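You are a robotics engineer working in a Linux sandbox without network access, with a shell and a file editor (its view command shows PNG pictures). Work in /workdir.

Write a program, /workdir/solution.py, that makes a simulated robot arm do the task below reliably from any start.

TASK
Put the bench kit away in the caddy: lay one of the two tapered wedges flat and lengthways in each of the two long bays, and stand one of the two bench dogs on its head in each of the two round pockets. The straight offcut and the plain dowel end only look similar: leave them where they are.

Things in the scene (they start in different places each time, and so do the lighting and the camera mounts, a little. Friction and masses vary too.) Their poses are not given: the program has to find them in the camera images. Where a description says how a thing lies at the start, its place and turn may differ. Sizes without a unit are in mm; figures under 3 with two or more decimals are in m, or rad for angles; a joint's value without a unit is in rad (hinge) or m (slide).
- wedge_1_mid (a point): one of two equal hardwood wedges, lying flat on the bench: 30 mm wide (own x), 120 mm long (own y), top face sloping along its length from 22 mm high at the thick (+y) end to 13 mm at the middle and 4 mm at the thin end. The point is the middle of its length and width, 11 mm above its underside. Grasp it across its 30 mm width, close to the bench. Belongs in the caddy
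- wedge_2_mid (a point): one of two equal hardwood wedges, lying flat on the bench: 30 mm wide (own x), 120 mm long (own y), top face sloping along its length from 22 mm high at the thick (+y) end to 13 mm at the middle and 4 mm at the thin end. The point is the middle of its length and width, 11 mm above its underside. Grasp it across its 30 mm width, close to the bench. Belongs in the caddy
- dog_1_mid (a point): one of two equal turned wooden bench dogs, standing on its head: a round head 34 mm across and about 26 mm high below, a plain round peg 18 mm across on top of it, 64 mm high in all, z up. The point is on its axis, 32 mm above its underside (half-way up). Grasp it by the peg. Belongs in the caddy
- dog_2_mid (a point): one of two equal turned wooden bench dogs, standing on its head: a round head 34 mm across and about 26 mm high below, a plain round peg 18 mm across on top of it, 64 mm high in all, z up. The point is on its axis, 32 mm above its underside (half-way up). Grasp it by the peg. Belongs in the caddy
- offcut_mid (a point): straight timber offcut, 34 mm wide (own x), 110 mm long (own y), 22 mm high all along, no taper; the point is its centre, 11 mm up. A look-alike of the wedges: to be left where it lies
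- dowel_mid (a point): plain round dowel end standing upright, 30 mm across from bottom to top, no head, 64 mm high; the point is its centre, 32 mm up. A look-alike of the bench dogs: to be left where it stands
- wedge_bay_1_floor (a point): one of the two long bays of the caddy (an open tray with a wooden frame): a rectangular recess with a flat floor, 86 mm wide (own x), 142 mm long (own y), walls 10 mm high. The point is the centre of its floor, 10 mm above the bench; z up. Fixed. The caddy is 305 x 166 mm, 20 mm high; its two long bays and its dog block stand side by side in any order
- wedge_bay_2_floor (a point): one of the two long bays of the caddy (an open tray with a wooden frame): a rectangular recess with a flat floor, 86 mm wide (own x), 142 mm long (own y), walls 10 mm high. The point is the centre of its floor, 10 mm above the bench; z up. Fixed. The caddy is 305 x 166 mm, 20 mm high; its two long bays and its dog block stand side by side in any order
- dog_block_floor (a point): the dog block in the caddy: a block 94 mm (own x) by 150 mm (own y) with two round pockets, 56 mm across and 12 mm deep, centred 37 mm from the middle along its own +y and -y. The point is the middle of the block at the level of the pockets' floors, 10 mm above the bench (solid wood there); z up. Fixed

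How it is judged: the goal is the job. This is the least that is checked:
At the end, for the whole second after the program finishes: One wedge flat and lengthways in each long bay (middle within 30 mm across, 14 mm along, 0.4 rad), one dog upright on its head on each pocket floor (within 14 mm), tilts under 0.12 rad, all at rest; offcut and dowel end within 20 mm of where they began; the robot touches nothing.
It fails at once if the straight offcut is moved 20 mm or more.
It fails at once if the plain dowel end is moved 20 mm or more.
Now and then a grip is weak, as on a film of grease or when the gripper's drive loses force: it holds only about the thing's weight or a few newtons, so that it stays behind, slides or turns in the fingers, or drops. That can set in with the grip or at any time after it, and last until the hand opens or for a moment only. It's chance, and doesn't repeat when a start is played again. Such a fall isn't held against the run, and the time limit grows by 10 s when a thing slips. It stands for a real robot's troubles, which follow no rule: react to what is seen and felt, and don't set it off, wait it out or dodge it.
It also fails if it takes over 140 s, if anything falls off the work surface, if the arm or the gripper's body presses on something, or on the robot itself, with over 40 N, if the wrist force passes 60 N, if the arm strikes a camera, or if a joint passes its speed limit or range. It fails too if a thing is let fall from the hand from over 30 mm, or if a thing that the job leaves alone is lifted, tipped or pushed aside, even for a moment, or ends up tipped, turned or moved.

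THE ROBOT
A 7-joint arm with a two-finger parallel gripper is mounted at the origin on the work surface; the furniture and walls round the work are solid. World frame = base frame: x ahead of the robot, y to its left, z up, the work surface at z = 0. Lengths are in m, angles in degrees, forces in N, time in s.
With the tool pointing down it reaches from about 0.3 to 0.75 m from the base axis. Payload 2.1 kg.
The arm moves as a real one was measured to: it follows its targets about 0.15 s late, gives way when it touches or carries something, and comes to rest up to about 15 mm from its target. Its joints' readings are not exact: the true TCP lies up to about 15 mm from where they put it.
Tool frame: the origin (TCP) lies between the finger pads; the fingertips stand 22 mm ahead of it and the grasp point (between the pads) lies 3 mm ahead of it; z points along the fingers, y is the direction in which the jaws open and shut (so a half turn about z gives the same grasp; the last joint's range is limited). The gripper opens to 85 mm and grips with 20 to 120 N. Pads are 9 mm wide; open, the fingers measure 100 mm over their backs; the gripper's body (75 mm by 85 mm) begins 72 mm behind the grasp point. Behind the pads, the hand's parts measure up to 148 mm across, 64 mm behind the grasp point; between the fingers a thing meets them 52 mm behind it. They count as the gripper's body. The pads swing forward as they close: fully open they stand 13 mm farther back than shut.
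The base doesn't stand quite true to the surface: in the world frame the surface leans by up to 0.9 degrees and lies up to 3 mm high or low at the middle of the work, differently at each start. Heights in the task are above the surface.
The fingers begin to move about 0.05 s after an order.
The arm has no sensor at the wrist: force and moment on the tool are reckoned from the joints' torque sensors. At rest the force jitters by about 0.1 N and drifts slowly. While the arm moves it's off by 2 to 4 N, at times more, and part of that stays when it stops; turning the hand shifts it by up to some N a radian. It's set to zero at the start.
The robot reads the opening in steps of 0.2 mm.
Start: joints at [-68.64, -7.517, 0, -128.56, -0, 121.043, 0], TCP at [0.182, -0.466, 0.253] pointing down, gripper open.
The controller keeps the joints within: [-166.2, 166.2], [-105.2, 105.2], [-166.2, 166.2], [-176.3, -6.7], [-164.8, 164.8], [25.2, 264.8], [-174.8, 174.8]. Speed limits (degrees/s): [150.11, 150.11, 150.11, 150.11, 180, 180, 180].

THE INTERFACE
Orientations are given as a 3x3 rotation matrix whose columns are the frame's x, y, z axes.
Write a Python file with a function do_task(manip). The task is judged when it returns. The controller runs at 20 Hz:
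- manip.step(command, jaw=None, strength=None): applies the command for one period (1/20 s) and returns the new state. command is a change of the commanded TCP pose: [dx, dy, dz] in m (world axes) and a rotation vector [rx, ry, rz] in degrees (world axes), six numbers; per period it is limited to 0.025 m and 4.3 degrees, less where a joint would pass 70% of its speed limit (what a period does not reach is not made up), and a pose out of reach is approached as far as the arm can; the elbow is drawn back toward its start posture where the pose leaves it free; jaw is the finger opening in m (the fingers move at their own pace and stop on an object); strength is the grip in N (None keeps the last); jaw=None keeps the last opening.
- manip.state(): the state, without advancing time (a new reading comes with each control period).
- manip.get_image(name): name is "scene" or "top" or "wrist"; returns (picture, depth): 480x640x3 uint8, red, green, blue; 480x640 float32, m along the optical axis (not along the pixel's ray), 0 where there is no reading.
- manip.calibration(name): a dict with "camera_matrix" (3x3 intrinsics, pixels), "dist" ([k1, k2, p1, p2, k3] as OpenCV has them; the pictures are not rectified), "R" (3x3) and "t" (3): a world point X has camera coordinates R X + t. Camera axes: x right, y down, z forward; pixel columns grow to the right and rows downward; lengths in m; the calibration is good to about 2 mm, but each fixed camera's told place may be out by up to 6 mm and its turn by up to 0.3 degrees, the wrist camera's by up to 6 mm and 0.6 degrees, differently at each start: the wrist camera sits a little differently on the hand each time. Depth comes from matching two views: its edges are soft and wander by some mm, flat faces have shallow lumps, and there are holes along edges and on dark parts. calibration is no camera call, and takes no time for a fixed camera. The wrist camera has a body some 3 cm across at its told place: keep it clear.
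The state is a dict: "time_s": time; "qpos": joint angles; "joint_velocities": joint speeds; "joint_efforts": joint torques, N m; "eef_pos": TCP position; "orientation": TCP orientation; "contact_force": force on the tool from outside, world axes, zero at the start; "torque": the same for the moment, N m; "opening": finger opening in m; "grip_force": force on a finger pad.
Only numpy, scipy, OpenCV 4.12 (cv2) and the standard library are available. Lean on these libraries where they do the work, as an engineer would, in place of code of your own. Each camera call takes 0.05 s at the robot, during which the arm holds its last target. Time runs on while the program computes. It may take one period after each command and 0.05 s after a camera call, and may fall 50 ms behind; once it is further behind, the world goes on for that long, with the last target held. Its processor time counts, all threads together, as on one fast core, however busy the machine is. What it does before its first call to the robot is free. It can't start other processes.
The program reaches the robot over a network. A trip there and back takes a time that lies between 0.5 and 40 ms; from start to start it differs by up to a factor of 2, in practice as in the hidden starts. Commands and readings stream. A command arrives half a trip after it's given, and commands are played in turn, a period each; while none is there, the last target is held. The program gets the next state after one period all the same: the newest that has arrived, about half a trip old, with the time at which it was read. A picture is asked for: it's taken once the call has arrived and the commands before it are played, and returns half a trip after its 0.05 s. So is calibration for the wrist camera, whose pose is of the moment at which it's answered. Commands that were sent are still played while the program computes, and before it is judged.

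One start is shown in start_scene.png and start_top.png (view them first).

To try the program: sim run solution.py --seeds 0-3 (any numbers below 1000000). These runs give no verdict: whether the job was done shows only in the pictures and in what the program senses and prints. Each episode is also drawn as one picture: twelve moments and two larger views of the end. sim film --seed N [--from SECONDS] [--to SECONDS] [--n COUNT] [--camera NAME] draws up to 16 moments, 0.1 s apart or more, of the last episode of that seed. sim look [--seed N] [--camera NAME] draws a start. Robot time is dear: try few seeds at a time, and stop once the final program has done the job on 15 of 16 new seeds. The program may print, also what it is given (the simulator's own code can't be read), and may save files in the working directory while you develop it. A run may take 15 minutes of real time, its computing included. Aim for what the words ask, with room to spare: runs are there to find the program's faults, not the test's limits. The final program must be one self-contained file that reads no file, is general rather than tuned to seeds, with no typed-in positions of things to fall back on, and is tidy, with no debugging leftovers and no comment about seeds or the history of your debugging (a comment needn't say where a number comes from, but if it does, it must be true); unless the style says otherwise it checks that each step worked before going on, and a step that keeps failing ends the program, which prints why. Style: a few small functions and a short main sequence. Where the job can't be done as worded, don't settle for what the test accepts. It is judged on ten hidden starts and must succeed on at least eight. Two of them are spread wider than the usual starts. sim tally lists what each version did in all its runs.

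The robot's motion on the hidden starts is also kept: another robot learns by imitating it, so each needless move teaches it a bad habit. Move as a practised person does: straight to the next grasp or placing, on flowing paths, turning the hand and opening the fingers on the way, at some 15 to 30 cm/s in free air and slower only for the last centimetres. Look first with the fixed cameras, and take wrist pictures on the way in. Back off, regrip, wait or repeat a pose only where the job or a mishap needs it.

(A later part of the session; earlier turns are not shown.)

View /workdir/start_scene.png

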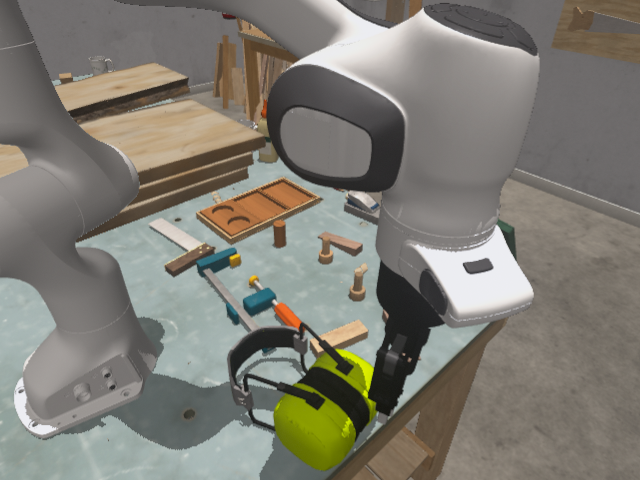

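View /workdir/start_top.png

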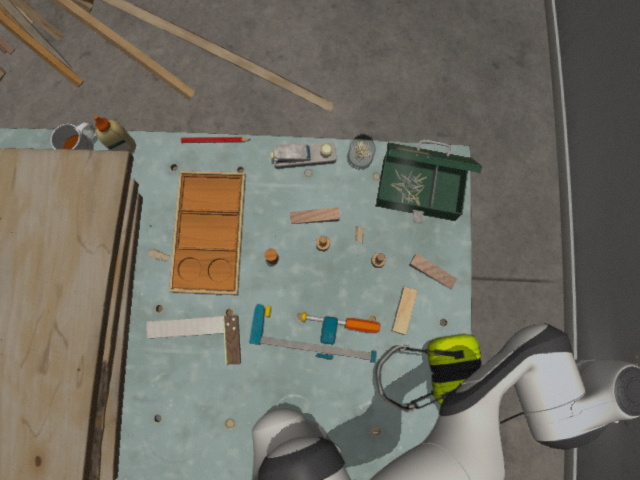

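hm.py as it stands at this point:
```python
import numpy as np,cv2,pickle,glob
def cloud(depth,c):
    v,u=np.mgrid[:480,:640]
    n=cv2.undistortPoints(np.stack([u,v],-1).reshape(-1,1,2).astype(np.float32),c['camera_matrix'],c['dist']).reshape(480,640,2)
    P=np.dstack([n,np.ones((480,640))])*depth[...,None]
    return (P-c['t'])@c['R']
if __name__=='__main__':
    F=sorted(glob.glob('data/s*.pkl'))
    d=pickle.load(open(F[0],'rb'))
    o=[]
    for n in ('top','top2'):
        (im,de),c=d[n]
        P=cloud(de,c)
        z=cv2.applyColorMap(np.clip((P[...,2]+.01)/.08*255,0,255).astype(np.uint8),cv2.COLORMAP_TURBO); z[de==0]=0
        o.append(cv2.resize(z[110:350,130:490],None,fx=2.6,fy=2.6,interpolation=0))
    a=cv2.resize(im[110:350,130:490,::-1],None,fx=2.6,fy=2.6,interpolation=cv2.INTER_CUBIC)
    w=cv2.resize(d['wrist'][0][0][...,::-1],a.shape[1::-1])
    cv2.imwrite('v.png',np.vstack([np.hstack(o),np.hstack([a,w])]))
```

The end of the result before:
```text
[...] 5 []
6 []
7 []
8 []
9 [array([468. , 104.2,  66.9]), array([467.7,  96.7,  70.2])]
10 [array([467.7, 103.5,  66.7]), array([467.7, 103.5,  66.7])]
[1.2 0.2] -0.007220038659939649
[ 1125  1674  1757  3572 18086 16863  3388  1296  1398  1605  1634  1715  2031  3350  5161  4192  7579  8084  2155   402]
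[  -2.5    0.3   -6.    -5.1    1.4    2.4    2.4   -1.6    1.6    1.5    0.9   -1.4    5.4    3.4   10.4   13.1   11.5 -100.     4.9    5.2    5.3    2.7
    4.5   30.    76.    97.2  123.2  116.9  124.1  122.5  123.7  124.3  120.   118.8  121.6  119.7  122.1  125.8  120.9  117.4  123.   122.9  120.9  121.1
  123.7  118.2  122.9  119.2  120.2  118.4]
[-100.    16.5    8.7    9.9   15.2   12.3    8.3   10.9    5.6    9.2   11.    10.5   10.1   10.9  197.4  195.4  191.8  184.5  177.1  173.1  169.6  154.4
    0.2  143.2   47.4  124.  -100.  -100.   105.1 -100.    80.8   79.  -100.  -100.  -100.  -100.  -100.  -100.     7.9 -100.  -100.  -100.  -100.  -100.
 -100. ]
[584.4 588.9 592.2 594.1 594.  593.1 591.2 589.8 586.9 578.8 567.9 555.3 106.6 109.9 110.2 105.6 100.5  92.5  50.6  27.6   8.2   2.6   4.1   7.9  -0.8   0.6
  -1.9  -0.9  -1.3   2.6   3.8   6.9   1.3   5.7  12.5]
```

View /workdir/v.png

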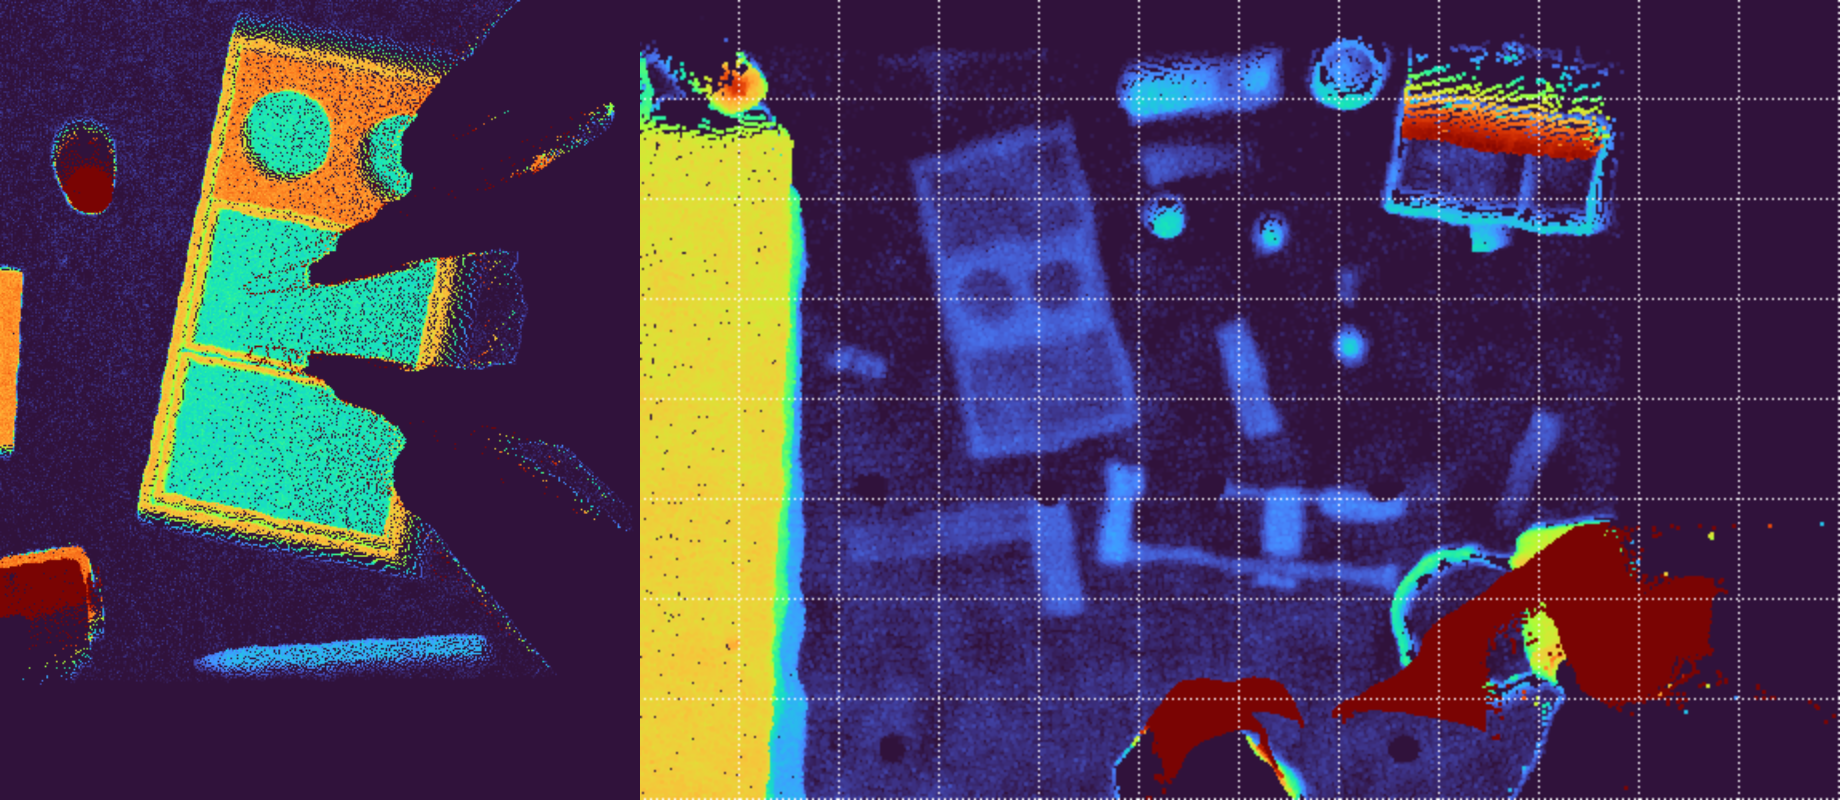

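```bash
cd /workdir; cat > a.py <<'E'
from hm import *
np.set_printoptions(precision=1,suppress=True,linewidth=160)
def plot(Q,pairs,sc,step):
    ims=[]
    for a,b in pairs:
        I=np.full((600,600,3),255,np.uint8)
        for g in range(-600,601,step):
            cv2.line(I,(int(300+g*sc),0),(int(300+g*sc),600),(200,200,200) if g else (0,0,255))
            o=540 if b==2 else 300
            cv2.line(I,(0,int(o+g*sc)),(600,int(o+g*sc)),(200,200,200) if g else (0,0,255))
        I[np.clip(o+Q[:,b]*sc,0,599).astype(int),np.clip(300+Q[:,a]*sc,0,599).astype(int)]=0
        ims.append(I)
    return ims
d=pickle.load(open(sorted(glob.glob('data/s*.pkl'))[0],'rb'));s=d['state']
Q=np.vstack([((cloud(d[n][0][1],d[n][1])-s['eef_pos'])@s['orientation']*1000)[d[n][0][1]>0] for n in('scene','top')])
Q=Q[(Q[:,2]<30)&(np.hypot(Q[:,0],Q[:,1])<200)&(Q[:,2]>-380)]
r1=plot(Q,((0,2),(1,2)),1.4,50)+plot(Q[Q[:,2]>-215],((0,1),),1.4,50)
L,I,c,s0=pickle.load(open('data/probe.pkl','rb'))
r2=[]
for k in (3,4,5):
    de=I[k][0][1];Q=((cloud(de,c)-s0['eef_pos'])@s0['orientation']*1000)[de>0];Q=Q[Q[:,2]<30]
    r2+=plot(Q,((1,2),),3.5,10)
cv2.imwrite('v.png',np.vstack([np.hstack(r1),np.hstack(r2)]))
E
python3 a.py
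```

View /workdir/v.png

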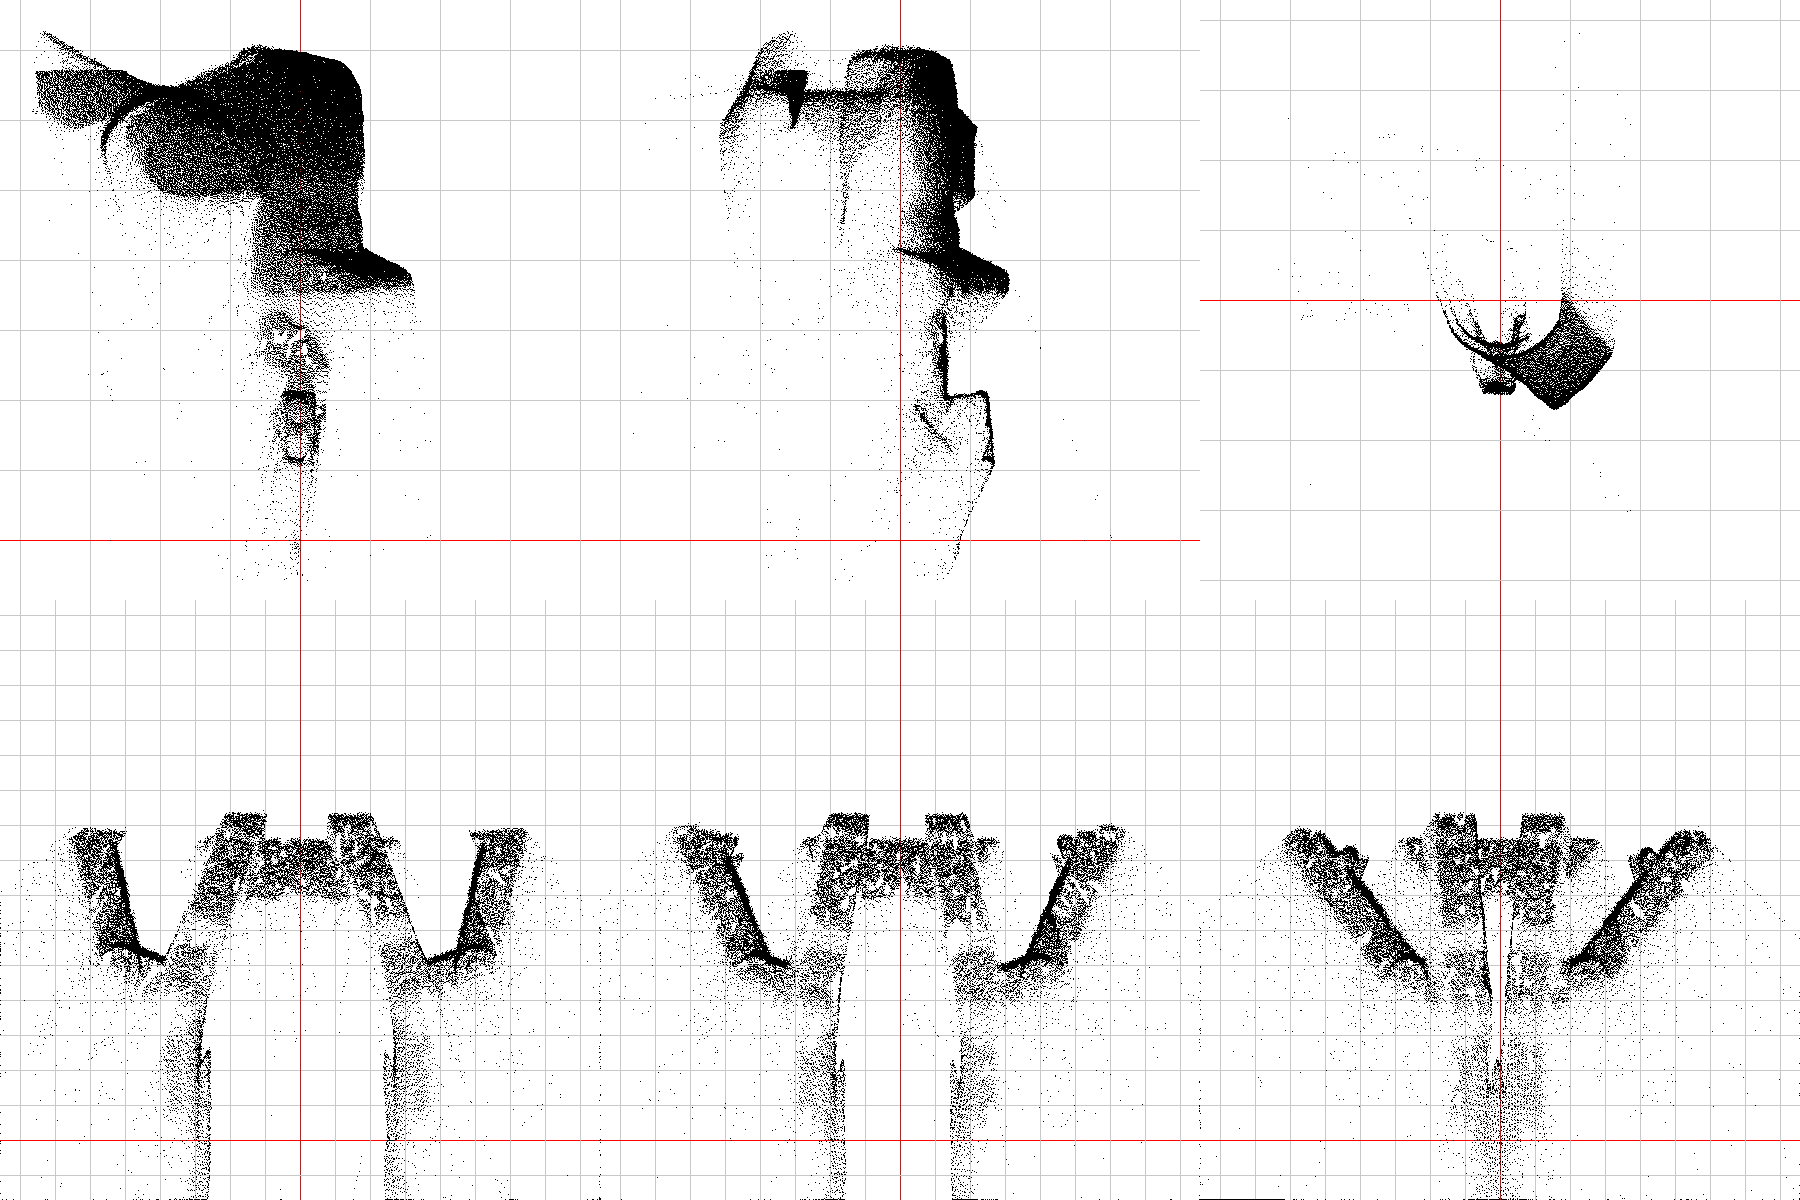

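```bash
cd /workdir; cat > solution.py <<'E'
"""Put two wedges and two bench dogs away in the caddy.

The top camera maps the bench once. Every grasp and placing is then corrected by wrist pictures
taken on the way in, to which solid models of the things are fitted.

Lengths are in m, angles in rad, heights above the bench. A hand pose is the vector
[x, y, z, yaw, tilt about x, tilt about y]; with all three angles zero the tool points down.
"""
from collections import deque
from itertools import product

import cv2
import numpy as np
from scipy import ndimage
from scipy.interpolate import BSpline
from scipy.optimize import least_squares, minimize
from scipy.spatial.transform import Rotation

PERIOD = 0.05
ARM_LAG = 0.13
FAST, NEAR, SLOW = 0.27, 0.13, 0.06     # m/s: free air, approach, last centimetres
TURN_SPEED = np.radians(72)
GRIP_FORCE = 45
MARGIN = 0.02                           # kept between the hand or its load and all else on the way
ATTEMPTS = 5
UP = np.array([0.0, 0.0, 1.0])
TOOL_DOWN = np.diag([1.0, -1.0, -1.0])
CELL = 0.003                            # of the overhead map
MAP_CORNER, MAP_SIZE = np.array([0.15, -0.57]), (230, 380)


class StepFailed(Exception):
    """A step did not work and may be tried again."""


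class GiveUp(Exception):
    """The job cannot be finished."""


# ---------------------------------------------------------------- geometry

def turn(rotvec):
    return Rotation.from_rotvec(rotvec).as_matrix()


def unit(v):
    return v / np.linalg.norm(v)


def wrap(angle):
    return (angle + np.pi) % (2 * np.pi) - np.pi


def heading(v):
    return np.arctan2(v[1], v[0])


def lean(axis):
    """Rotation vector of the shortest turn from the vertical to the axis."""
    side = np.array([-axis[1], axis[0], 0.0])
    size = np.linalg.norm(side)
    return side * np.arctan2(size, axis[2]) / max(size, 1e-9)


def frame(pose):
    """Rotation matrix of a hand pose, or of each of several."""
    return turn(pose[..., [4, 5, 3]] * [1, 1, 0]) @ turn(pose[..., 3:4] * UP) @ TOOL_DOWN


def as_pose(R, p):
    """Hand pose whose yaw is within half a turn of the direction from the base."""
    tilt = lean(-R[:, 2])
    yaw = heading(turn(-tilt) @ R[:, 0])
    return np.array([*p, heading(p) + wrap(yaw - heading(p)), tilt[0], tilt[1]])


def backed_off(pose, height):
    return pose + [0, 0, height, 0, 0, 0]


def grid(*axes):
    return np.array(list(product(*axes)), float)


def box(q, half_x, half_y, top):
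    """Signed distance to a box that stands centred on the origin."""
    return np.maximum(np.maximum(abs(q[..., 0]) - half_x, abs(q[..., 1]) - half_y),
                      np.maximum(q[..., 2] - top, -q[..., 2]))


def post(q, radius, top):
    """Signed distance to a cylinder that stands on the origin."""
    return np.maximum(np.hypot(q[..., 0], q[..., 1]) - radius, np.maximum(q[..., 2] - top, -q[..., 2]))


# ---------------------------------------------------------------- the things

class Thing:
    """A solid with pose (R, p); its own origin is the middle of its underside."""
    freedom = [0, 1, 2, 3, 4, 5]        # of x, y, z and the turns about them

    def __init__(self, p=(0, 0), yaw=0.0):
        self.R, self.p = turn(yaw * UP), np.array([p[0], p[1], 0.0])

    def distance(self, points):
        return self.shape((points - self.p) @ self.R)

    def tilt(self):
        return np.linalg.norm(lean(self.R[:, 2]))


class Offcut(Thing):
    name, reach, symmetry = "offcut", 0.07, 2

    def shape(self, q):
        return box(q, 0.017, 0.055, 0.022)


class Dowel(Thing):
    name, reach, symmetry = "dowel end", 0.03, 36

    def shape(self, q):
        return post(q, 0.015, 0.064)


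class Wedge(Thing):
    name, reach, symmetry = "wedge", 0.075, 1
    width, opening, min_area = 0.030, 0.052, 0.0012
    lift = 0.02                         # straight up, before the hand moves sideways
    outline = np.array([[x, y, z] for x, y in grid([-0.015, 0.015], np.linspace(-0.06, 0.06, 7))
                        for z in (0, 0.013 + 0.15 * y)])

    def shape(self, q):
        return np.maximum(box(q, 0.015, 0.06, 0.022), 0.989 * (q[..., 2] - 0.013 - 0.15 * q[..., 1]))

    def grasps(self):
        """Across the width at the centre of mass, fingertips just above the underside."""
        if self.tilt() > 0.7:
            raise GiveUp("a wedge lies on its side or end, and cannot be gripped across its width")
        R = self.R if self.tilt() > 0.08 else turn(-lean(self.R[:, 2])) @ self.R
        tcp = self.p + R @ [0, 0.013, 0.025]
        return [as_pose(R @ turn(yaw * UP) @ TOOL_DOWN, tcp) for yaw in (np.pi / 2, -np.pi / 2)]

    def rest_frames(self, caddy):
        return [caddy.R, caddy.R @ turn(np.pi * UP)]

    def guesses(self, middle, along):
        flat = [turn((heading(along) + side) * UP) for side in (np.pi / 2, -np.pi / 2)]
        return [(R @ turn([0, roll, 0]), middle - R @ turn([0, roll, 0]) @ [-0.01 * np.sin(roll), 0, 0.012])
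                for R in flat for roll in (0, np.pi / 2, -np.pi / 2)]

    def seated(self, caddy, slot):
        across, along, up = abs((self.p - caddy.floor(slot)) @ caddy.R)
        skew = abs(self.R[:, 1] @ caddy.R[:, 0])
        return across < 0.025 and along < 0.013 and up < 0.004 and skew < 0.3 and self.tilt() < 0.08


class Dog(Thing):
    name, reach, symmetry = "bench dog", 0.03, 36
    width, opening, min_area = 0.018, 0.046, 0.0004
    lift = 0.036
    outline = np.array([[r * np.cos(a), r * np.sin(a), z] for a in np.arange(8) * np.pi / 4
                        for r, z in ((0.017, 0), (0.017, 0.026), (0.009, 0.064))])

    def shape(self, q):
        return np.minimum(post(q, 0.017, 0.026), post(q, 0.009, 0.064))

    def grasps(self):
        """By the peg. A fallen dog is taken with the hand leaning about half as far as it does,
        so that the hand leans the other way when the dog stands."""
        axis = self.R[:, 2]
        if self.tilt() < 0.2:
            frames = [turn(yaw * UP) @ TOOL_DOWN for yaw in np.radians(np.arange(0, 360, 10))]
        else:
            frames = [turn(share * lean(axis)) @ turn((heading(axis) + flip) * UP) @ TOOL_DOWN
                      for share in (0.36, 0.5, 0.6) for flip in (0, np.pi)]
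        return [as_pose(R, self.p + 0.044 * axis - 0.0095 * R[:, 2]) for R in frames]

    def rest_frames(self, caddy):
        upright = turn(-lean(self.R[:, 2])) @ self.R
        return [turn(yaw * UP) @ upright for yaw in np.radians(np.arange(0, 360, 10))]

    def guesses(self, middle, along):
        lying = [(turn(lean(axis)), middle - 0.026 * axis - 0.011 * UP) for axis in (along, -along)]
        return lying + [(np.eye(3), middle - 0.04 * UP)]

    def seated(self, caddy, slot):
        off = self.p - caddy.floor(slot)
        return np.hypot(*off[:2]) < 0.013 and abs(off[2]) < 0.005 and self.tilt() < 0.12


class Caddy(Thing):
    name, reach, freedom, min_area = "caddy", 0.18, [0, 1, 5], 0.006
    sections = (-0.097, 0.0, 0.097)

    def __init__(self, p, yaw, block):
        super().__init__(p, yaw)
        self.block = block
        self.slots = {Wedge: [(x, 0.0) for x in self.sections if x != block],
                      Dog: [(block, 0.037), (block, -0.037)]}

    def shape(self, q):
        x, y, z = q[..., 0], q[..., 1], q[..., 2]
        solid = np.minimum(box(q, 0.1525, 0.083, 0.02), box(q - [self.block, 0, 0], 0.047, 0.075, 0.022))
        (a, _), (b, _) = self.slots[Wedge]
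        bays = np.maximum(np.minimum(abs(x - a), abs(x - b)) - 0.043, abs(y) - 0.071)
        pockets = np.hypot(x - self.block, abs(y) - 0.037) - 0.028
        return np.maximum(solid, np.minimum(-np.minimum(bays, pockets), z - 0.01))

    def floor(self, slot):
        return self.p + self.R @ [*slot, 0.01]


# ---------------------------------------------------------------- seeing

def pixel_rays(calibration, stride):
    v, u = np.mgrid[0:480:stride, 0:640:stride]
    pixels = np.stack([u, v], -1).reshape(-1, 1, 2).astype(np.float32)
    xy = cv2.undistortPoints(pixels, calibration["camera_matrix"], calibration["dist"])[:, 0]
    return np.c_[xy, np.ones(len(xy))]


def find_bench(points, colour):
    """The bench's plane z = a x + b y + c, and which points are of wood colour beside it."""
    red, green, blue = np.log(colour + 4.0).T
    low = np.flatnonzero(abs(points[:, 2]) < 0.035)[::7]
    if len(low) < 100:
        raise StepFailed("the bench is not in view")
    redness = (red - green)[low]
    near = low = low[redness <= np.percentile(redness, 15) + 0.04]
    basis = points * [1, 1, 0] + UP
    for band in (0.008, 0.004, 0.003, 0.002):
        plane = np.linalg.lstsq(basis[near], points[near, 2], rcond=None)[0]
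        error = abs(basis[low] @ plane - points[low, 2])
        near = low[error <= max(band, np.median(error))]
    warmth = red - blue
    return plane, (warmth - np.median(warmth[near]) > 0.2) & (colour[:, 0] > 30)


def map_index(points):
    ij = np.floor((points[..., :2] - MAP_CORNER) / CELL).astype(int)
    return tuple(np.clip(ij[..., k], 0, MAP_SIZE[k] - 1) for k in (0, 1))


def map_position(ij):
    return MAP_CORNER + (np.asarray(ij) + 0.5) * CELL


def overhead_maps(manip):
    """Maps of mean height, share of wood colour and greatest height, and the bench's plane."""
    calibration = manip.calibration("top")
    pictures, depths = zip(*[manip.get_image("top") for _ in range(3)])
    count = np.count_nonzero(depths, axis=0).ravel()
    depth = np.sum(depths, axis=0).ravel() / np.maximum(count, 1)
    points = (pixel_rays(calibration, 1) * depth[:, None] - calibration["t"]) @ calibration["R"]
    inside = abs(points[:, :2] - map_position(np.divide(MAP_SIZE, 2))) < np.multiply(MAP_SIZE, CELL / 2)
    from_hand = np.linalg.norm(points - manip.state()["eef_pos"], axis=1)
    keep = (count > 1) & inside.all(1) & (points[:, 2] < 0.23) & (from_hand > 0.07)
    points, colour = points[keep], pictures[0].reshape(-1, 3)[keep]
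    plane, wood = find_bench(points, colour)
    z = np.maximum(points[:, 2] - points[:, :2] @ plane[:2] - plane[2], -0.004)
    cell = np.ravel_multi_index(map_index(points), MAP_SIZE)
    hits, height, woody, top = [np.bincount(cell, w, np.prod(MAP_SIZE)) for w in (None, z, wood, 0 * z)]
    np.maximum.at(top, cell, z)
    nearest = tuple(ndimage.distance_transform_edt(hits.reshape(MAP_SIZE) == 0, return_indices=True)[1])
    layers = height / np.maximum(hits, 1), woody / np.maximum(hits, 1), top
    return [layer.reshape(MAP_SIZE)[nearest].astype(np.float32) for layer in layers], plane


def find_caddy(height, wood):
    """The caddy is the low wooden rectangle of its size; the dog block is its highest section."""
    low_wood = cv2.medianBlur(np.uint8((wood > 0.4) & (height > 0.004) & (height < 0.04)), 3)
    low_wood = cv2.morphologyEx(low_wood, cv2.MORPH_CLOSE, np.ones((3, 3)))
    wide = cv2.morphologyEx(low_wood, cv2.MORPH_OPEN, cv2.getStructuringElement(cv2.MORPH_ELLIPSE, (21, 21)))
    for contour in cv2.findContours(wide, cv2.RETR_EXTERNAL, cv2.CHAIN_APPROX_NONE)[0]:
        a, b, c, _ = map_position(cv2.boxPoints(cv2.minAreaRect(contour))[:, ::-1])
        short, long = sorted([a - b, c - b], key=np.linalg.norm)
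        if abs(np.linalg.norm(long) - 0.305) < 0.03 and abs(np.linalg.norm(short) - 0.166) < 0.03:
            spot = Thing((a + c) / 2, heading(long))
            patch = grid(np.linspace(-0.035, 0.035, 15), np.linspace(-0.06, 0.06, 25), [0])
            block = max(Caddy.sections,
                        key=lambda x: height[map_index((patch + [x, 0, 0]) @ spot.R.T + spot.p)].mean())
            return Caddy(spot.p, heading(long), block)
    raise GiveUp("the top camera shows no caddy")


def overhead_template(kind):
    """How a thing shows in the overhead maps: height, wood colour, and the cells that count."""
    side = np.arange(-round(kind.reach / CELL), round(kind.reach / CELL) + 1) * CELL
    levels = np.arange(0.0005, 0.07, 0.001)
    solid = kind().shape(np.stack(np.meshgrid(side, side, levels, indexing="ij"), -1)) < 0
    height, cover = solid.sum(-1) * 0.001, solid.any(-1)
    layers = (ndimage.gaussian_filter(height, 1.2), ndimage.gaussian_filter(cover * 0.01, 0.6),
              ndimage.binary_dilation(cover, iterations=3))
    return np.dstack(layers).astype(np.float32)


def find_overhead(kind, template, maps):
    """Places for a thing as (misfit, thing): template matching, then a robust refinement."""
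    half = len(template) // 2
    yaws = np.radians(np.arange(0, 360 / kind.symmetry, 10))
    padded = np.pad(maps, ((half, half), (half, half), (0, 0)))
    power = (padded ** 2).sum(-1)
    costs = []
    for yaw in yaws:
        spin = cv2.getRotationMatrix2D((half, half), np.degrees(yaw), 1)
        turned = cv2.warpAffine(template, spin, template.shape[:2])
        model, weight = turned[..., :2].copy(), turned[..., 2].copy()
        costs.append(cv2.matchTemplate(power, weight, cv2.TM_CCORR) + (model ** 2).sum()
                     - 2 * cv2.matchTemplate(padded, model, cv2.TM_CCORR))
    cost, best_yaw = np.min(costs, 0), yaws[np.argmin(costs, 0)]
    cells = np.argwhere(template[..., 2] > 0)
    expected = template[cells[:, 0], cells[:, 1], :2]

    def misfit(x):
        c, s = np.cos(x[2]), np.sin(x[2])
        ij = np.float32((cells - half) @ [[c, s], [-s, c]] + x[:2])
        seen = cv2.remap(maps, ij[None, :, 1], ij[None, :, 0], cv2.INTER_LINEAR)[0]
        return np.minimum(abs(seen - expected), 0.008).sum() / expected[:, 1].sum()

    minima = np.argwhere(cost == ndimage.minimum_filter(cost, 15))
    found = []
    for i, j in sorted(minima, key=lambda ij: cost[tuple(ij)])[:5]:
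        simplex = np.array([i, j, best_yaw[i, j]]) + np.vstack([np.zeros(3), np.diag([1.5, 1.5, 0.08])])
        best = minimize(misfit, simplex[0], method="Nelder-Mead",
                        options={"initial_simplex": simplex, "maxfev": 45})
        found.append((best.fun, kind(map_position(best.x[:2]), best.x[2])))
    return sorted(found, key=lambda entry: entry[0])


def find_things(height, wood, caddy, templates):
    maps = np.dstack([height, wood * 0.01])
    first = np.flatnonzero(map_position(np.c_[range(MAP_SIZE[0]), range(MAP_SIZE[0])])[:, 0] > 0)[0]
    things = []
    for kind, number in ((Dowel, 1), (Dog, 2), (Offcut, 1), (Wedge, 2)):
        for misfit, thing in find_overhead(kind, templates[kind], maps):
            free = all(other.distance(thing.p + 0.005 * UP) > 0.01 for other in things + [caddy])
            if number and free and misfit < 1.2:
                thing.misfit = misfit
                things.append(thing)
                number -= 1
        if number:
            raise GiveUp(f"the top camera does not show every {kind.name}")
    return things


def thin_out(points, number):
    return points[::max(1, len(points) // number)]


def fit(thing, cloud, search):
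    """Move the thing's model onto the cloud (rows of x, y, z, area), searching up to `search`
    sideways. Returns the area that it explains, or 0 with the pose unchanged if it does not fit."""
    cloud = cloud[np.linalg.norm(cloud[:, :3] - thing.p, axis=1) < thing.reach + search + 0.05]
    cloud = cloud[thing.distance(cloud[:, :3]) < search + 0.012]
    if len(cloud) < 30:
        return 0
    R, p = thing.R, thing.p
    steps = np.linspace(-search, search, 2 * round(search / 0.005) + 1)
    shifts = grid(steps, steps, [0])
    gaps = thing.distance(thin_out(cloud[:, :3], 200) - shifts[:, None])
    p = p + shifts[np.argmin(np.minimum(abs(gaps), 0.005).sum(1))]
    sample = thin_out(cloud[:, :3], 500)

    def moved(x):
        change = np.zeros(6)
        change[thing.freedom] = x - 1
        return cv2.Rodrigues(change[3:] / 50)[0] @ R, p + change[:3] / 1000

    def residuals(x):
        R_new, p_new = moved(x)
        return np.r_[1000 * thing.shape((sample - p_new) @ R_new), 0.05 * (x - 1)]

    x = np.ones(len(thing.freedom))
    for scale in (2.5, 1.0):
        x = least_squares(residuals, x, loss="cauchy", f_scale=scale, ftol=2e-3, max_nfev=12).x
    R, p = moved(x)
    gap = abs(thing.shape((cloud[:, :3] - p) @ R))
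    area = cloud[gap < 0.002, 3].sum()
    thing.quality = area, area / cloud[gap < 0.008, 3].sum()
    if area < thing.min_area or area < 0.6 * cloud[gap < 0.008, 3].sum():
        return 0
    thing.R, thing.p = R, p
    return area


class WristCamera:
    """Gives clouds of the wooden things in view, levelled to the bench."""
    STRIDE = 3

    def __init__(self, arm):
        self.arm = arm
        told = arm.manip.calibration("wrist")
        state = arm.manip.state()
        self.R = state["orientation"].T @ told["R"].T
        self.p = state["orientation"].T @ (-told["R"].T @ told["t"] - state["eef_pos"])
        self.rays = pixel_rays(told, self.STRIDE) @ self.R.T
        self.pixel_area = (self.STRIDE / told["camera_matrix"][0, 0]) ** 2
        self.p = self.p - self.mount_error(pixel_rays(told, 1) @ self.R.T)

    def mount_error(self, rays):
        """How far the open fingertips appear from where a truly mounted camera shows them."""
        depth = self.arm.manip.get_image("wrist")[1]
        hand = cv2.erode(np.uint8((depth > 0) & (depth < 0.22)), np.ones((3, 3))).ravel() > 0
        points = rays[hand] * depth.reshape(-1, 1)[hand] + self.p
        points = points[(points[:, 2] > -0.025) & (abs(points[:, 0]) < 0.03)]
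        tips = []
        for side in (-1, 1):
            finger = points[abs(points[:, 1] - side * 0.045) < 0.02]
            if len(finger) < 50:
                raise GiveUp("the wrist camera does not show the fingers")
            end = np.percentile(finger[:, 2], 98)
            tips.append([*np.median(finger[finger[:, 2] > end - 0.018, :2], axis=0), end])
        return np.mean(tips, axis=0) - [-0.0033, 0, 0.005]

    def look(self):
        """Returns the cloud and the hand's pose at the moment of the picture."""
        arm = self.arm
        before, t_before = arm.reading(), arm.state["time_s"]
        picture, depth = arm.manip.get_image("wrist")
        arm.state = arm.manip.state()
        share = 1 - PERIOD / max(arm.state["time_s"] - t_before, PERIOD)
        reading = before + share * (arm.reading() - before)
        depth = depth[::self.STRIDE, ::self.STRIDE].ravel()
        seen = (depth > 0.1) & (depth < 0.7)
        colour = picture[::self.STRIDE, ::self.STRIDE].reshape(-1, 3)[seen]
        in_hand = self.rays[seen] * depth[seen, None] + self.p
        pose = reading - arm.level
        plane, wood = find_bench(in_hand @ frame(pose).T + pose[:3], colour)
        R = turn([-plane[1], plane[0], 0]) @ frame(pose)
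        pose = as_pose(R, pose[:3] - (pose[:2] @ plane[:2] + plane[2]) * UP)
        arm.level = reading - pose
        cloud = np.c_[in_hand[wood] @ R.T + pose[:3], self.pixel_area * depth[seen][wood] ** 2]
        return cloud[cloud[:, 2] > 0.0025], pose


# ---------------------------------------------------------------- moving

class Arm:
    """Leads the arm along paths. A moving average smooths the lead point, so that one move flows
    into the next, and an integrator takes out the error with which the arm follows."""

    def __init__(self, manip):
        self.manip = manip
        self.state = manip.state()
        self.sent = self.reading()
        self.leads = deque([self.sent] * 6, maxlen=6)
        self.wanted = deque([(self.state["time_s"], self.sent)], maxlen=8)
        self.bias = np.zeros(6)
        self.level = np.zeros(6)        # the joints' reading less the pose above the bench
        self.jaw = None
        self.held_width = 0
        self.usual_force = np.zeros(3)

    def reading(self):
        return as_pose(self.state["orientation"], self.state["eef_pos"])

    def pose(self):
        return self.reading() - self.level

    def lead(self):
        return self.leads[-1] - self.level

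    def push(self):
        return self.state["contact_force"] - self.usual_force

    def tick(self, lead=None):
        self.leads.append(self.leads[-1] if lead is None else lead + self.level)
        wanted = np.mean(self.leads, axis=0)
        change = wanted + self.bias - self.sent
        change /= max(1, np.linalg.norm(change[:3]) / 0.02, np.linalg.norm(change[3:]) / np.radians(4.1))
        spin = Rotation.from_matrix(frame(self.sent + change) @ frame(self.sent).T).as_rotvec(degrees=True)
        self.sent = self.sent + change
        self.state = self.manip.step([*change[:3], *spin], jaw=self.jaw, strength=GRIP_FORCE)
        self.wanted.append((self.state["time_s"], wanted))
        times, poses = zip(*self.wanted)
        due = [np.interp(self.state["time_s"] - ARM_LAG, times, axis) for axis in np.transpose(poses)]
        limit = np.array([0.025, 0.025, 0.02, 0.08, 0.08, 0.08])
        self.bias = np.clip(self.bias + 0.17 * (due - self.reading()), -limit, limit)
        self.usual_force += 0.06 * self.push()
        if self.state["opening"] < 0.6 * self.held_width:
            self.held_width = 0
            self.halt()
            raise StepFailed("it slipped out of the fingers")

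    def halt(self):
        self.leads.append(np.mean(self.leads, axis=0))

    def yield_here(self):
        self.leads.extend([self.reading()] * len(self.leads))
        self.wanted.clear()

    def follow(self, path, speed, end_speed=None, touch=False):
        """Lead along the poses. With `touch`, stop and return True on meeting something below."""
        path = np.vstack([self.lead(), path])
        steps = np.diff(path, axis=0)
        length = np.linalg.norm(steps[:, :3], axis=1)
        to_go = length[::-1].cumsum()[::-1]
        pace = np.interp(to_go, [0.015, 0.07], [end_speed or speed, speed])
        spans = np.maximum(length / pace, np.linalg.norm(steps[:, 3:], axis=1) / TURN_SPEED)
        times = np.r_[0, np.cumsum(spans + 1e-6)]
        for t in np.linspace(0, times[-1], max(1, round(times[-1] / PERIOD)) + 1)[1:]:
            self.tick(np.array([np.interp(t, times, axis) for axis in path.T]))
            if self.contact(touch):
                return True
        return False

    def contact(self, touch):
        if touch and self.push()[2] > 6:
            self.yield_here()
            return True
        if np.linalg.norm(self.push()) > 18:
            self.yield_here()
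            raise StepFailed("the hand met something on its way")
        return False

    def arrive(self, pose):
        """The last centimetres down: ends at the pose or on contact."""
        if self.follow([pose], SLOW, touch=True):
            return
        for _ in range(20):
            error = self.pose() - pose
            if np.hypot(*error[:2]) < 0.002 and abs(error[2]) < 0.0015:
                return
            self.tick()
            if self.contact(touch=True):
                return

    def set_jaw(self, opening):
        """Move the fingers and wait until they have stopped."""
        self.jaw = opening
        seen = [self.state["opening"]]
        while len(seen) < 30 and abs(seen[-1] - opening) > 0.004:
            self.tick()
            seen.append(self.state["opening"])
            if len(seen) > 4 and abs(seen[-1] - seen[-3]) < 0.0005:
                break
        return seen[-1]

    def wait(self, seconds):
        for _ in range(round(seconds / PERIOD)):
            self.tick()


def hand_spheres(opening):
    """Rows of x, y, z, radius in the tool frame, covering fingers, body, camera and wrist."""
    y = 500 * opening
    finger = np.array([[0, y + 4, 15, 6], [0, y + 6, 0, 8], [0, y + 7, -20, 10], [0, y + 10, -45, 14],
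                       [0, y + 22, -57, 14], [0, 55, -85, 17]])
    body = [[0, 0, -105, 45], [0, 0, -145, 42], [-83, 4, -150, 27], [0, 0, -205, 48],
            [65, 35, -190, 22], [35, 65, -190, 22], [0, 0, -285, 70]]
    return np.vstack([finger, finger * [1, -1, 1, 1], body]) / 1000


class Bench:
    """What is where, and which poses and paths keep clear of it."""
    VOXEL = 3 * CELL

    def __init__(self, manip, templates):
        (height, wood, top), self.plane = overhead_maps(manip)
        self.caddy = find_caddy(height, wood)
        self.things = find_things(height, wood, self.caddy, templates)
        cells = np.dstack([map_position(np.moveaxis(np.indices(MAP_SIZE), 0, -1)), np.full(MAP_SIZE, 0.002)])
        for thing in self.things + [self.caddy]:
            top[thing.distance(cells) < 0.012] = 0
        top = ndimage.grey_opening(top, 2)
        self.clutter = ndimage.maximum_filter(top, 11)
        tall = ndimage.maximum_filter(np.where(top > 0.025, top, -1), 3)[1::3, 1::3]
        free = np.arange(36) * self.VOXEL > tall[..., None]
        self.space = ndimage.distance_transform_edt(free) * self.VOXEL - self.VOXEL / 2

    def clearance(self, poses, spheres, ignore=()):
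        """For each pose, the least gap between the spheres and anything but the bench top."""
        centres = spheres[:, :3] @ frame(poses).transpose(0, 2, 1) + poses[:, None, :3]
        voxels = (centres - [*map_position([1, 1]), 0]) / self.VOXEL
        gaps = [ndimage.map_coordinates(self.space, np.moveaxis(voxels, -1, 0), order=1, mode="nearest")]
        gaps += [thing.distance(centres) for thing in self.things + [self.caddy] if thing not in ignore]
        return (np.min(gaps, axis=0) - spheres[:, 3]).min(1)

    def choose(self, poses, start, part):
        """The reachable pose that best combines little turning with room round the hand."""
        poses = np.array(poses)
        tilt = np.linalg.norm(poses[:, 4:], axis=1)
        twist = abs(poses[:, 3] - heading(poses.T))
        wrist = poses[:, :3] - 0.28 * frame(poses)[:, :, 2]
        radius = np.hypot(wrist[:, 0], wrist[:, 1])
        spheres = hand_spheres(part.opening)
        room = np.min([self.clearance(backed_off(poses, height), spheres, (part, self.caddy))
                       for height in (0, 0.03)], axis=0)
        cost = (abs(poses[:, 3] - start[3]) + 0.2 * twist ** 2 + 3 * tilt ** 2
                + 200 * np.maximum(0.025 - room, 0) + 30 * np.maximum(abs(radius - 0.52) - 0.15, 0))
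        cost[(twist > 2.7 - 0.5 * tilt) | (room < 0) | (abs(radius - 0.52) > 0.26)] = np.inf
        if np.isinf(cost.min()):
            raise GiveUp(f"the hand has no room to reach the {part.name}")
        return poses[np.argmin(cost)]

    def route(self, start, goal, spheres, ignore=()):
        """The shortest of a family of arcs from start to goal that keeps clear."""
        across = np.cross(UP, goal[:3] - start[:3])
        span = np.linalg.norm(across)
        basis = BSpline(np.r_[0, 0, np.linspace(0, 1, 5), 1, 1], np.eye(6), 2)(np.linspace(0, 1, 33))
        ends = self.clearance(np.array([start, goal]), spheres, ignore)
        options = grid(min(start[2], goal[2]) + np.arange(0.01, 0.24, 0.015), [0, 0.2, -0.2])
        best = -np.inf, None
        for height, bow in sorted(options, key=lambda o: o[0] + 0.4 * span * abs(o[1])):
            knots = start + np.outer([0, 0, 0.25, 0.75, 1, 1], goal - start)
            knots[1:5, 2] = np.maximum(knots[1:5, 2], height)
            knots[2:4, :3] += bow * across
            path = basis @ knots
            from_ends = np.linalg.norm(path[:, None, :3] - path[[0, -1], :3], axis=2)
            needed = np.minimum((ends - 0.003 + 0.3 * from_ends).min(1), MARGIN)
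            spare = (self.clearance(path, spheres, ignore) - needed).min()
            if spare >= 0:
                return path
            best = max(best, (spare, path), key=lambda entry: entry[0])
        if best[0] < -MARGIN / 2:
            raise GiveUp("there is no clear way for the hand")
        return best[1]


# ---------------------------------------------------------------- the job

class Worker:
    def __init__(self, manip):
        templates = {kind: overhead_template(kind) for kind in (Wedge, Dog, Offcut, Dowel)}
        self.bench = Bench(manip, templates)
        self.caddy = self.bench.caddy
        self.arm = Arm(manip)
        self.arm.level[2] = self.bench.plane @ [*self.bench.things[0].p[:2], 1]
        self.camera = WristCamera(self.arm)

    def off_caddy(self, cloud):
        fit(self.caddy, cloud, 0.015)
        return cloud[self.caddy.distance(cloud[:, :3]) > 0.0025]

    def sight(self, part, search):
        """Refit a part that lies where it is expected, to within `search`."""
        cloud, _ = self.camera.look()
        if self.caddy.distance(part.p) < 0.04:
            cloud = self.off_caddy(cloud)
        if not fit(part, cloud, search):
            raise StepFailed("it is not where it was expected")

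    def pick(self, part):
        """Returns the part's pose in the hand."""
        arm, bench = self.arm, self.bench
        grasp = bench.choose(part.grasps(), arm.lead(), part)
        top = (part.outline @ part.R.T + part.p)[:, 2].max()
        above = top + 0.022 - grasp[2]
        path = bench.route(arm.lead(), backed_off(grasp, above + 0.03), hand_spheres(part.opening))
        arm.jaw = part.opening
        arm.follow(path, FAST, NEAR)
        for search, heights in ((0.025, (above + 0.008, 0.012)), (0.005, ())):
            self.sight(part, search)
            planned, grasp = grasp, min(part.grasps(), key=lambda pose: np.linalg.norm(pose[3:] - grasp[3:]))
            if np.linalg.norm(grasp[3:] - planned[3:]) > 0.35:
                raise StepFailed("it does not lie as expected")
            if heights and arm.follow([backed_off(grasp, h) for h in heights], NEAR, SLOW, touch=True):
                raise StepFailed("the fingers met something on the way down")
        arm.arrive(grasp)
        if arm.pose()[2] > grasp[2] + 0.006:
            raise StepFailed("the fingers met something on the way down")
        if abs(arm.set_jaw(0) - part.width) > 0.005:
            raise StepFailed("the fingers did not close on it")
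        arm.held_width = part.width
        return in_hand(part, arm.pose())

    def placings(self, part, slot, grip):
        """Hand poses that set the part down in the slot."""
        frames = [R @ grip[0].T for R in part.rest_frames(self.caddy)]
        return [as_pose(R, self.caddy.floor(slot) - R @ grip[1]) for R in frames]

    def carry(self, part, slot, grip):
        """Bring the part over its slot; returns the hand pose that will set it down."""
        arm, bench = self.arm, self.bench
        goal = bench.choose(self.placings(part, slot, grip), arm.lead(), part)
        load = np.c_[part.outline @ grip[0].T + grip[1], np.zeros(len(part.outline))]
        lifted = backed_off(arm.lead(), part.lift)
        path = bench.route(lifted, backed_off(goal, 0.045), np.vstack([hand_spheres(part.width), load]), [part])
        try:
            arm.follow(path, FAST, NEAR)
        finally:
            if arm.pose()[2] > lifted[2] or arm.held_width:
                follow_hand(part, arm.pose(), grip)
        cloud, pose = self.camera.look()
        follow_hand(part, pose, grip)
        if not fit(self.caddy, cloud[part.distance(cloud[:, :3]) > 0.005], 0.025):
            raise GiveUp("the wrist camera does not show the caddy")
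        if fit(part, cloud[cloud[:, 2] > 0.025], 0.005):
            grip = in_hand(part, pose)
        return min(self.placings(part, slot, grip), key=lambda pose: np.linalg.norm(pose[3:] - goal[3:])), grip

    def set_down(self, part, goal, grip):
        arm = self.arm
        if not arm.follow([backed_off(goal, 0.022), backed_off(goal, 0.012)], NEAR, SLOW, touch=True):
            arm.arrive(goal)
        follow_hand(part, arm.pose(), grip)
        self.let_go(part)

    def let_go(self, part):
        self.arm.held_width = 0
        self.arm.set_jaw(part.opening - 0.006)
        self.arm.jaw = part.opening
        self.arm.follow([backed_off(self.arm.lead(), part.lift + 0.02)], NEAR * 1.5)

    def search(self, part):
        raise GiveUp("search")

    def put_away(self, part, slot):
        for _ in range(ATTEMPTS):
            try:
                grip = self.pick(part)
                self.set_down(part, *self.carry(part, slot, grip))
                self.sight(part, 0.005)
                if part.seated(self.caddy, slot):
                    return
                print(f"{part.name}: it is not seated in its place")
            except StepFailed as reason:
                print(f"{part.name}: {reason}")
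                self.search(part)
        raise GiveUp(f"a {part.name} could not be put away in {ATTEMPTS} attempts")


def in_hand(part, pose):
    return frame(pose).T @ part.R, frame(pose).T @ (part.p - pose[:3])


def follow_hand(part, pose, grip):
    part.R, part.p = frame(pose) @ grip[0], frame(pose) @ grip[1] + pose[:3]


def do_task(manip):
    try:
        worker = Worker(manip)
        arm, caddy = worker.arm, worker.caddy
        parts = [thing for thing in worker.bench.things if type(thing) in caddy.slots]
        free = {kind: list(slots) for kind, slots in caddy.slots.items()}
        while parts:
            part = min(parts, key=lambda part: np.linalg.norm(part.p - arm.lead()[:3]))
            slot = max(free[type(part)], key=lambda slot: caddy.floor(slot)[1] if type(part) is Dog
                       else -np.linalg.norm(caddy.floor(slot) - part.p))
            worker.put_away(part, slot)
            parts.remove(part)
            free[type(part)].remove(slot)
        arm.follow([backed_off(arm.lead(), 0.03)], NEAR)
        arm.wait(0.3)
        print("All four parts are in the caddy.")
    except GiveUp as reason:
        print(f"Stopped: {reason}.")
E
cat > off.py <<'E'
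import pickle,glob,time,sys,numpy as np,cv2
import solution as S
cv2.setNumThreads(1)
class M:
    def __init__(s,d): s.d=d;s.k=0
    def calibration(s,n): return s.d[n][1]
    def get_image(s,n):
        s.k+=1
        if n=='top' and 'tops' in s.d: return s.d['tops'][s.k-1]
        return s.d['top2' if n=='top' and s.k%2 else n][0]
    def state(s): return s.d['state']
T={k:S.overhead_template(k) for k in (S.Wedge,S.Dog,S.Offcut,S.Dowel)}
o=[]
fo=S.find_overhead
def f2(k,*a):
    r=fo(k,*a);print('  ',k.name,np.round([x[0] for x in r],2),end='');return r
S.find_overhead=f2
for f in sorted(glob.glob('data/s*.pkl')):
    d=pickle.load(open(f,'rb'));t=time.process_time()
    try: b=S.Bench(M(d),T)
    except S.GiveUp as e: print(e);continue
    print(' t %.2f'%(time.process_time()-t))
    im=cv2.resize(d['top'][0][0][...,::-1],None,fx=2,fy=2);c=d['top'][1]
    def pr(P):
        P=np.array(P,float);P[:,2]+=P[:,:2]@b.plane[:2]+b.plane[2]
        return (cv2.projectPoints(P,cv2.Rodrigues(c['R'])[0],c['t'],c['camera_matrix'],c['dist'])[0][:,0]*2+.5).astype(int)
    for th in b.things:
        P={'wedge':[[-.015,.06,.022],[.015,.06,.022],[.015,-.06,.004],[-.015,-.06,.004]],'offcut':[[-.017,.055,.022],[.017,.055,.022],[.017,-.055,.022],[-.017,-.055,.022]]}.get(th.name,[[0,0,0],[0,0,.064]])
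        q=pr(P@th.R.T+th.p);col=(0,0,255) if th.name in('offcut','dowel end') else (255,0,0)
        cv2.polylines(im,[q],True,col,1);cv2.circle(im,tuple(q[0]),3,col,-1)
    cd=b.caddy;cv2.polylines(im,[pr([[-.1525,.083,.02],[.1525,.083,.02],[.1525,-.083,.02],[-.1525,-.083,.02]]@cd.R.T+cd.p)],True,(255,0,0),1)
    for s in cd.slots[S.Dog]: cv2.circle(im,tuple(pr([cd.floor(s)])[0]),3,(255,0,0),-1)
    o.append(im[260:680,280:940])
o=o[-12:]
while len(o)%3:o.append(o[0]*0)
cv2.imwrite('v.png',np.vstack([np.hstack(o[i:i+3]) for i in range(0,len(o),3)]))
E
OMP_NUM_THREADS=1 python3 off.py
```

View /workdir/v.png

```text
   dowel end [1.74 1.81 1.84 2.24 2.32]the top camera does not show every dowel end
   dowel end [1.79 1.88 1.98 2.21 2.31]the top camera does not show every dowel end
   dowel end [1.6  1.82 1.97 2.24 2.36]the top camera does not show every dowel end
   dowel end [1.44 1.73 1.78 2.33 2.47]the top camera does not show every dowel end
   dowel end [1.32 1.71 1.83 2.17 2.17]the top camera does not show every dowel end
   dowel end [1.65 1.68 1.87 2.12 2.15]the top camera does not show every dowel end
   dowel end [1.39 1.79 1.85 2.13 2.34]the top camera does not show every dowel end
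   dowel end [1.58 1.78 1.83 2.18 2.2 ]the top camera does not show every dowel end
   dowel end [1.63 1.74 1.83 2.16 2.2 ]the top camera does not show every dowel end
   dowel end [1.64 1.82 1.89 2.21 2.24]the top camera does not show every dowel end
   dowel end [1.54 1.76 1.86 2.08 2.24]the top camera does not show every dowel end
   dowel end [1.58 1.91 1.92 2.16 2.36]the top camera does not show every dowel end
Traceback (most recent call last):
  File "/workdir/off.py", line 36, in <module>
    cv2.imwrite('v.png',np.vstack([np.hstack(o[i:i+3]) for i in range(0,len(o),3)]))
                        ~~~~~~~~~^^^^^^^^^^^^^^^^^^^^^^^^^^^^^^^^^^^^^^^^^^^^^^^^^^
ValueError: need at least one array to concatenate
```

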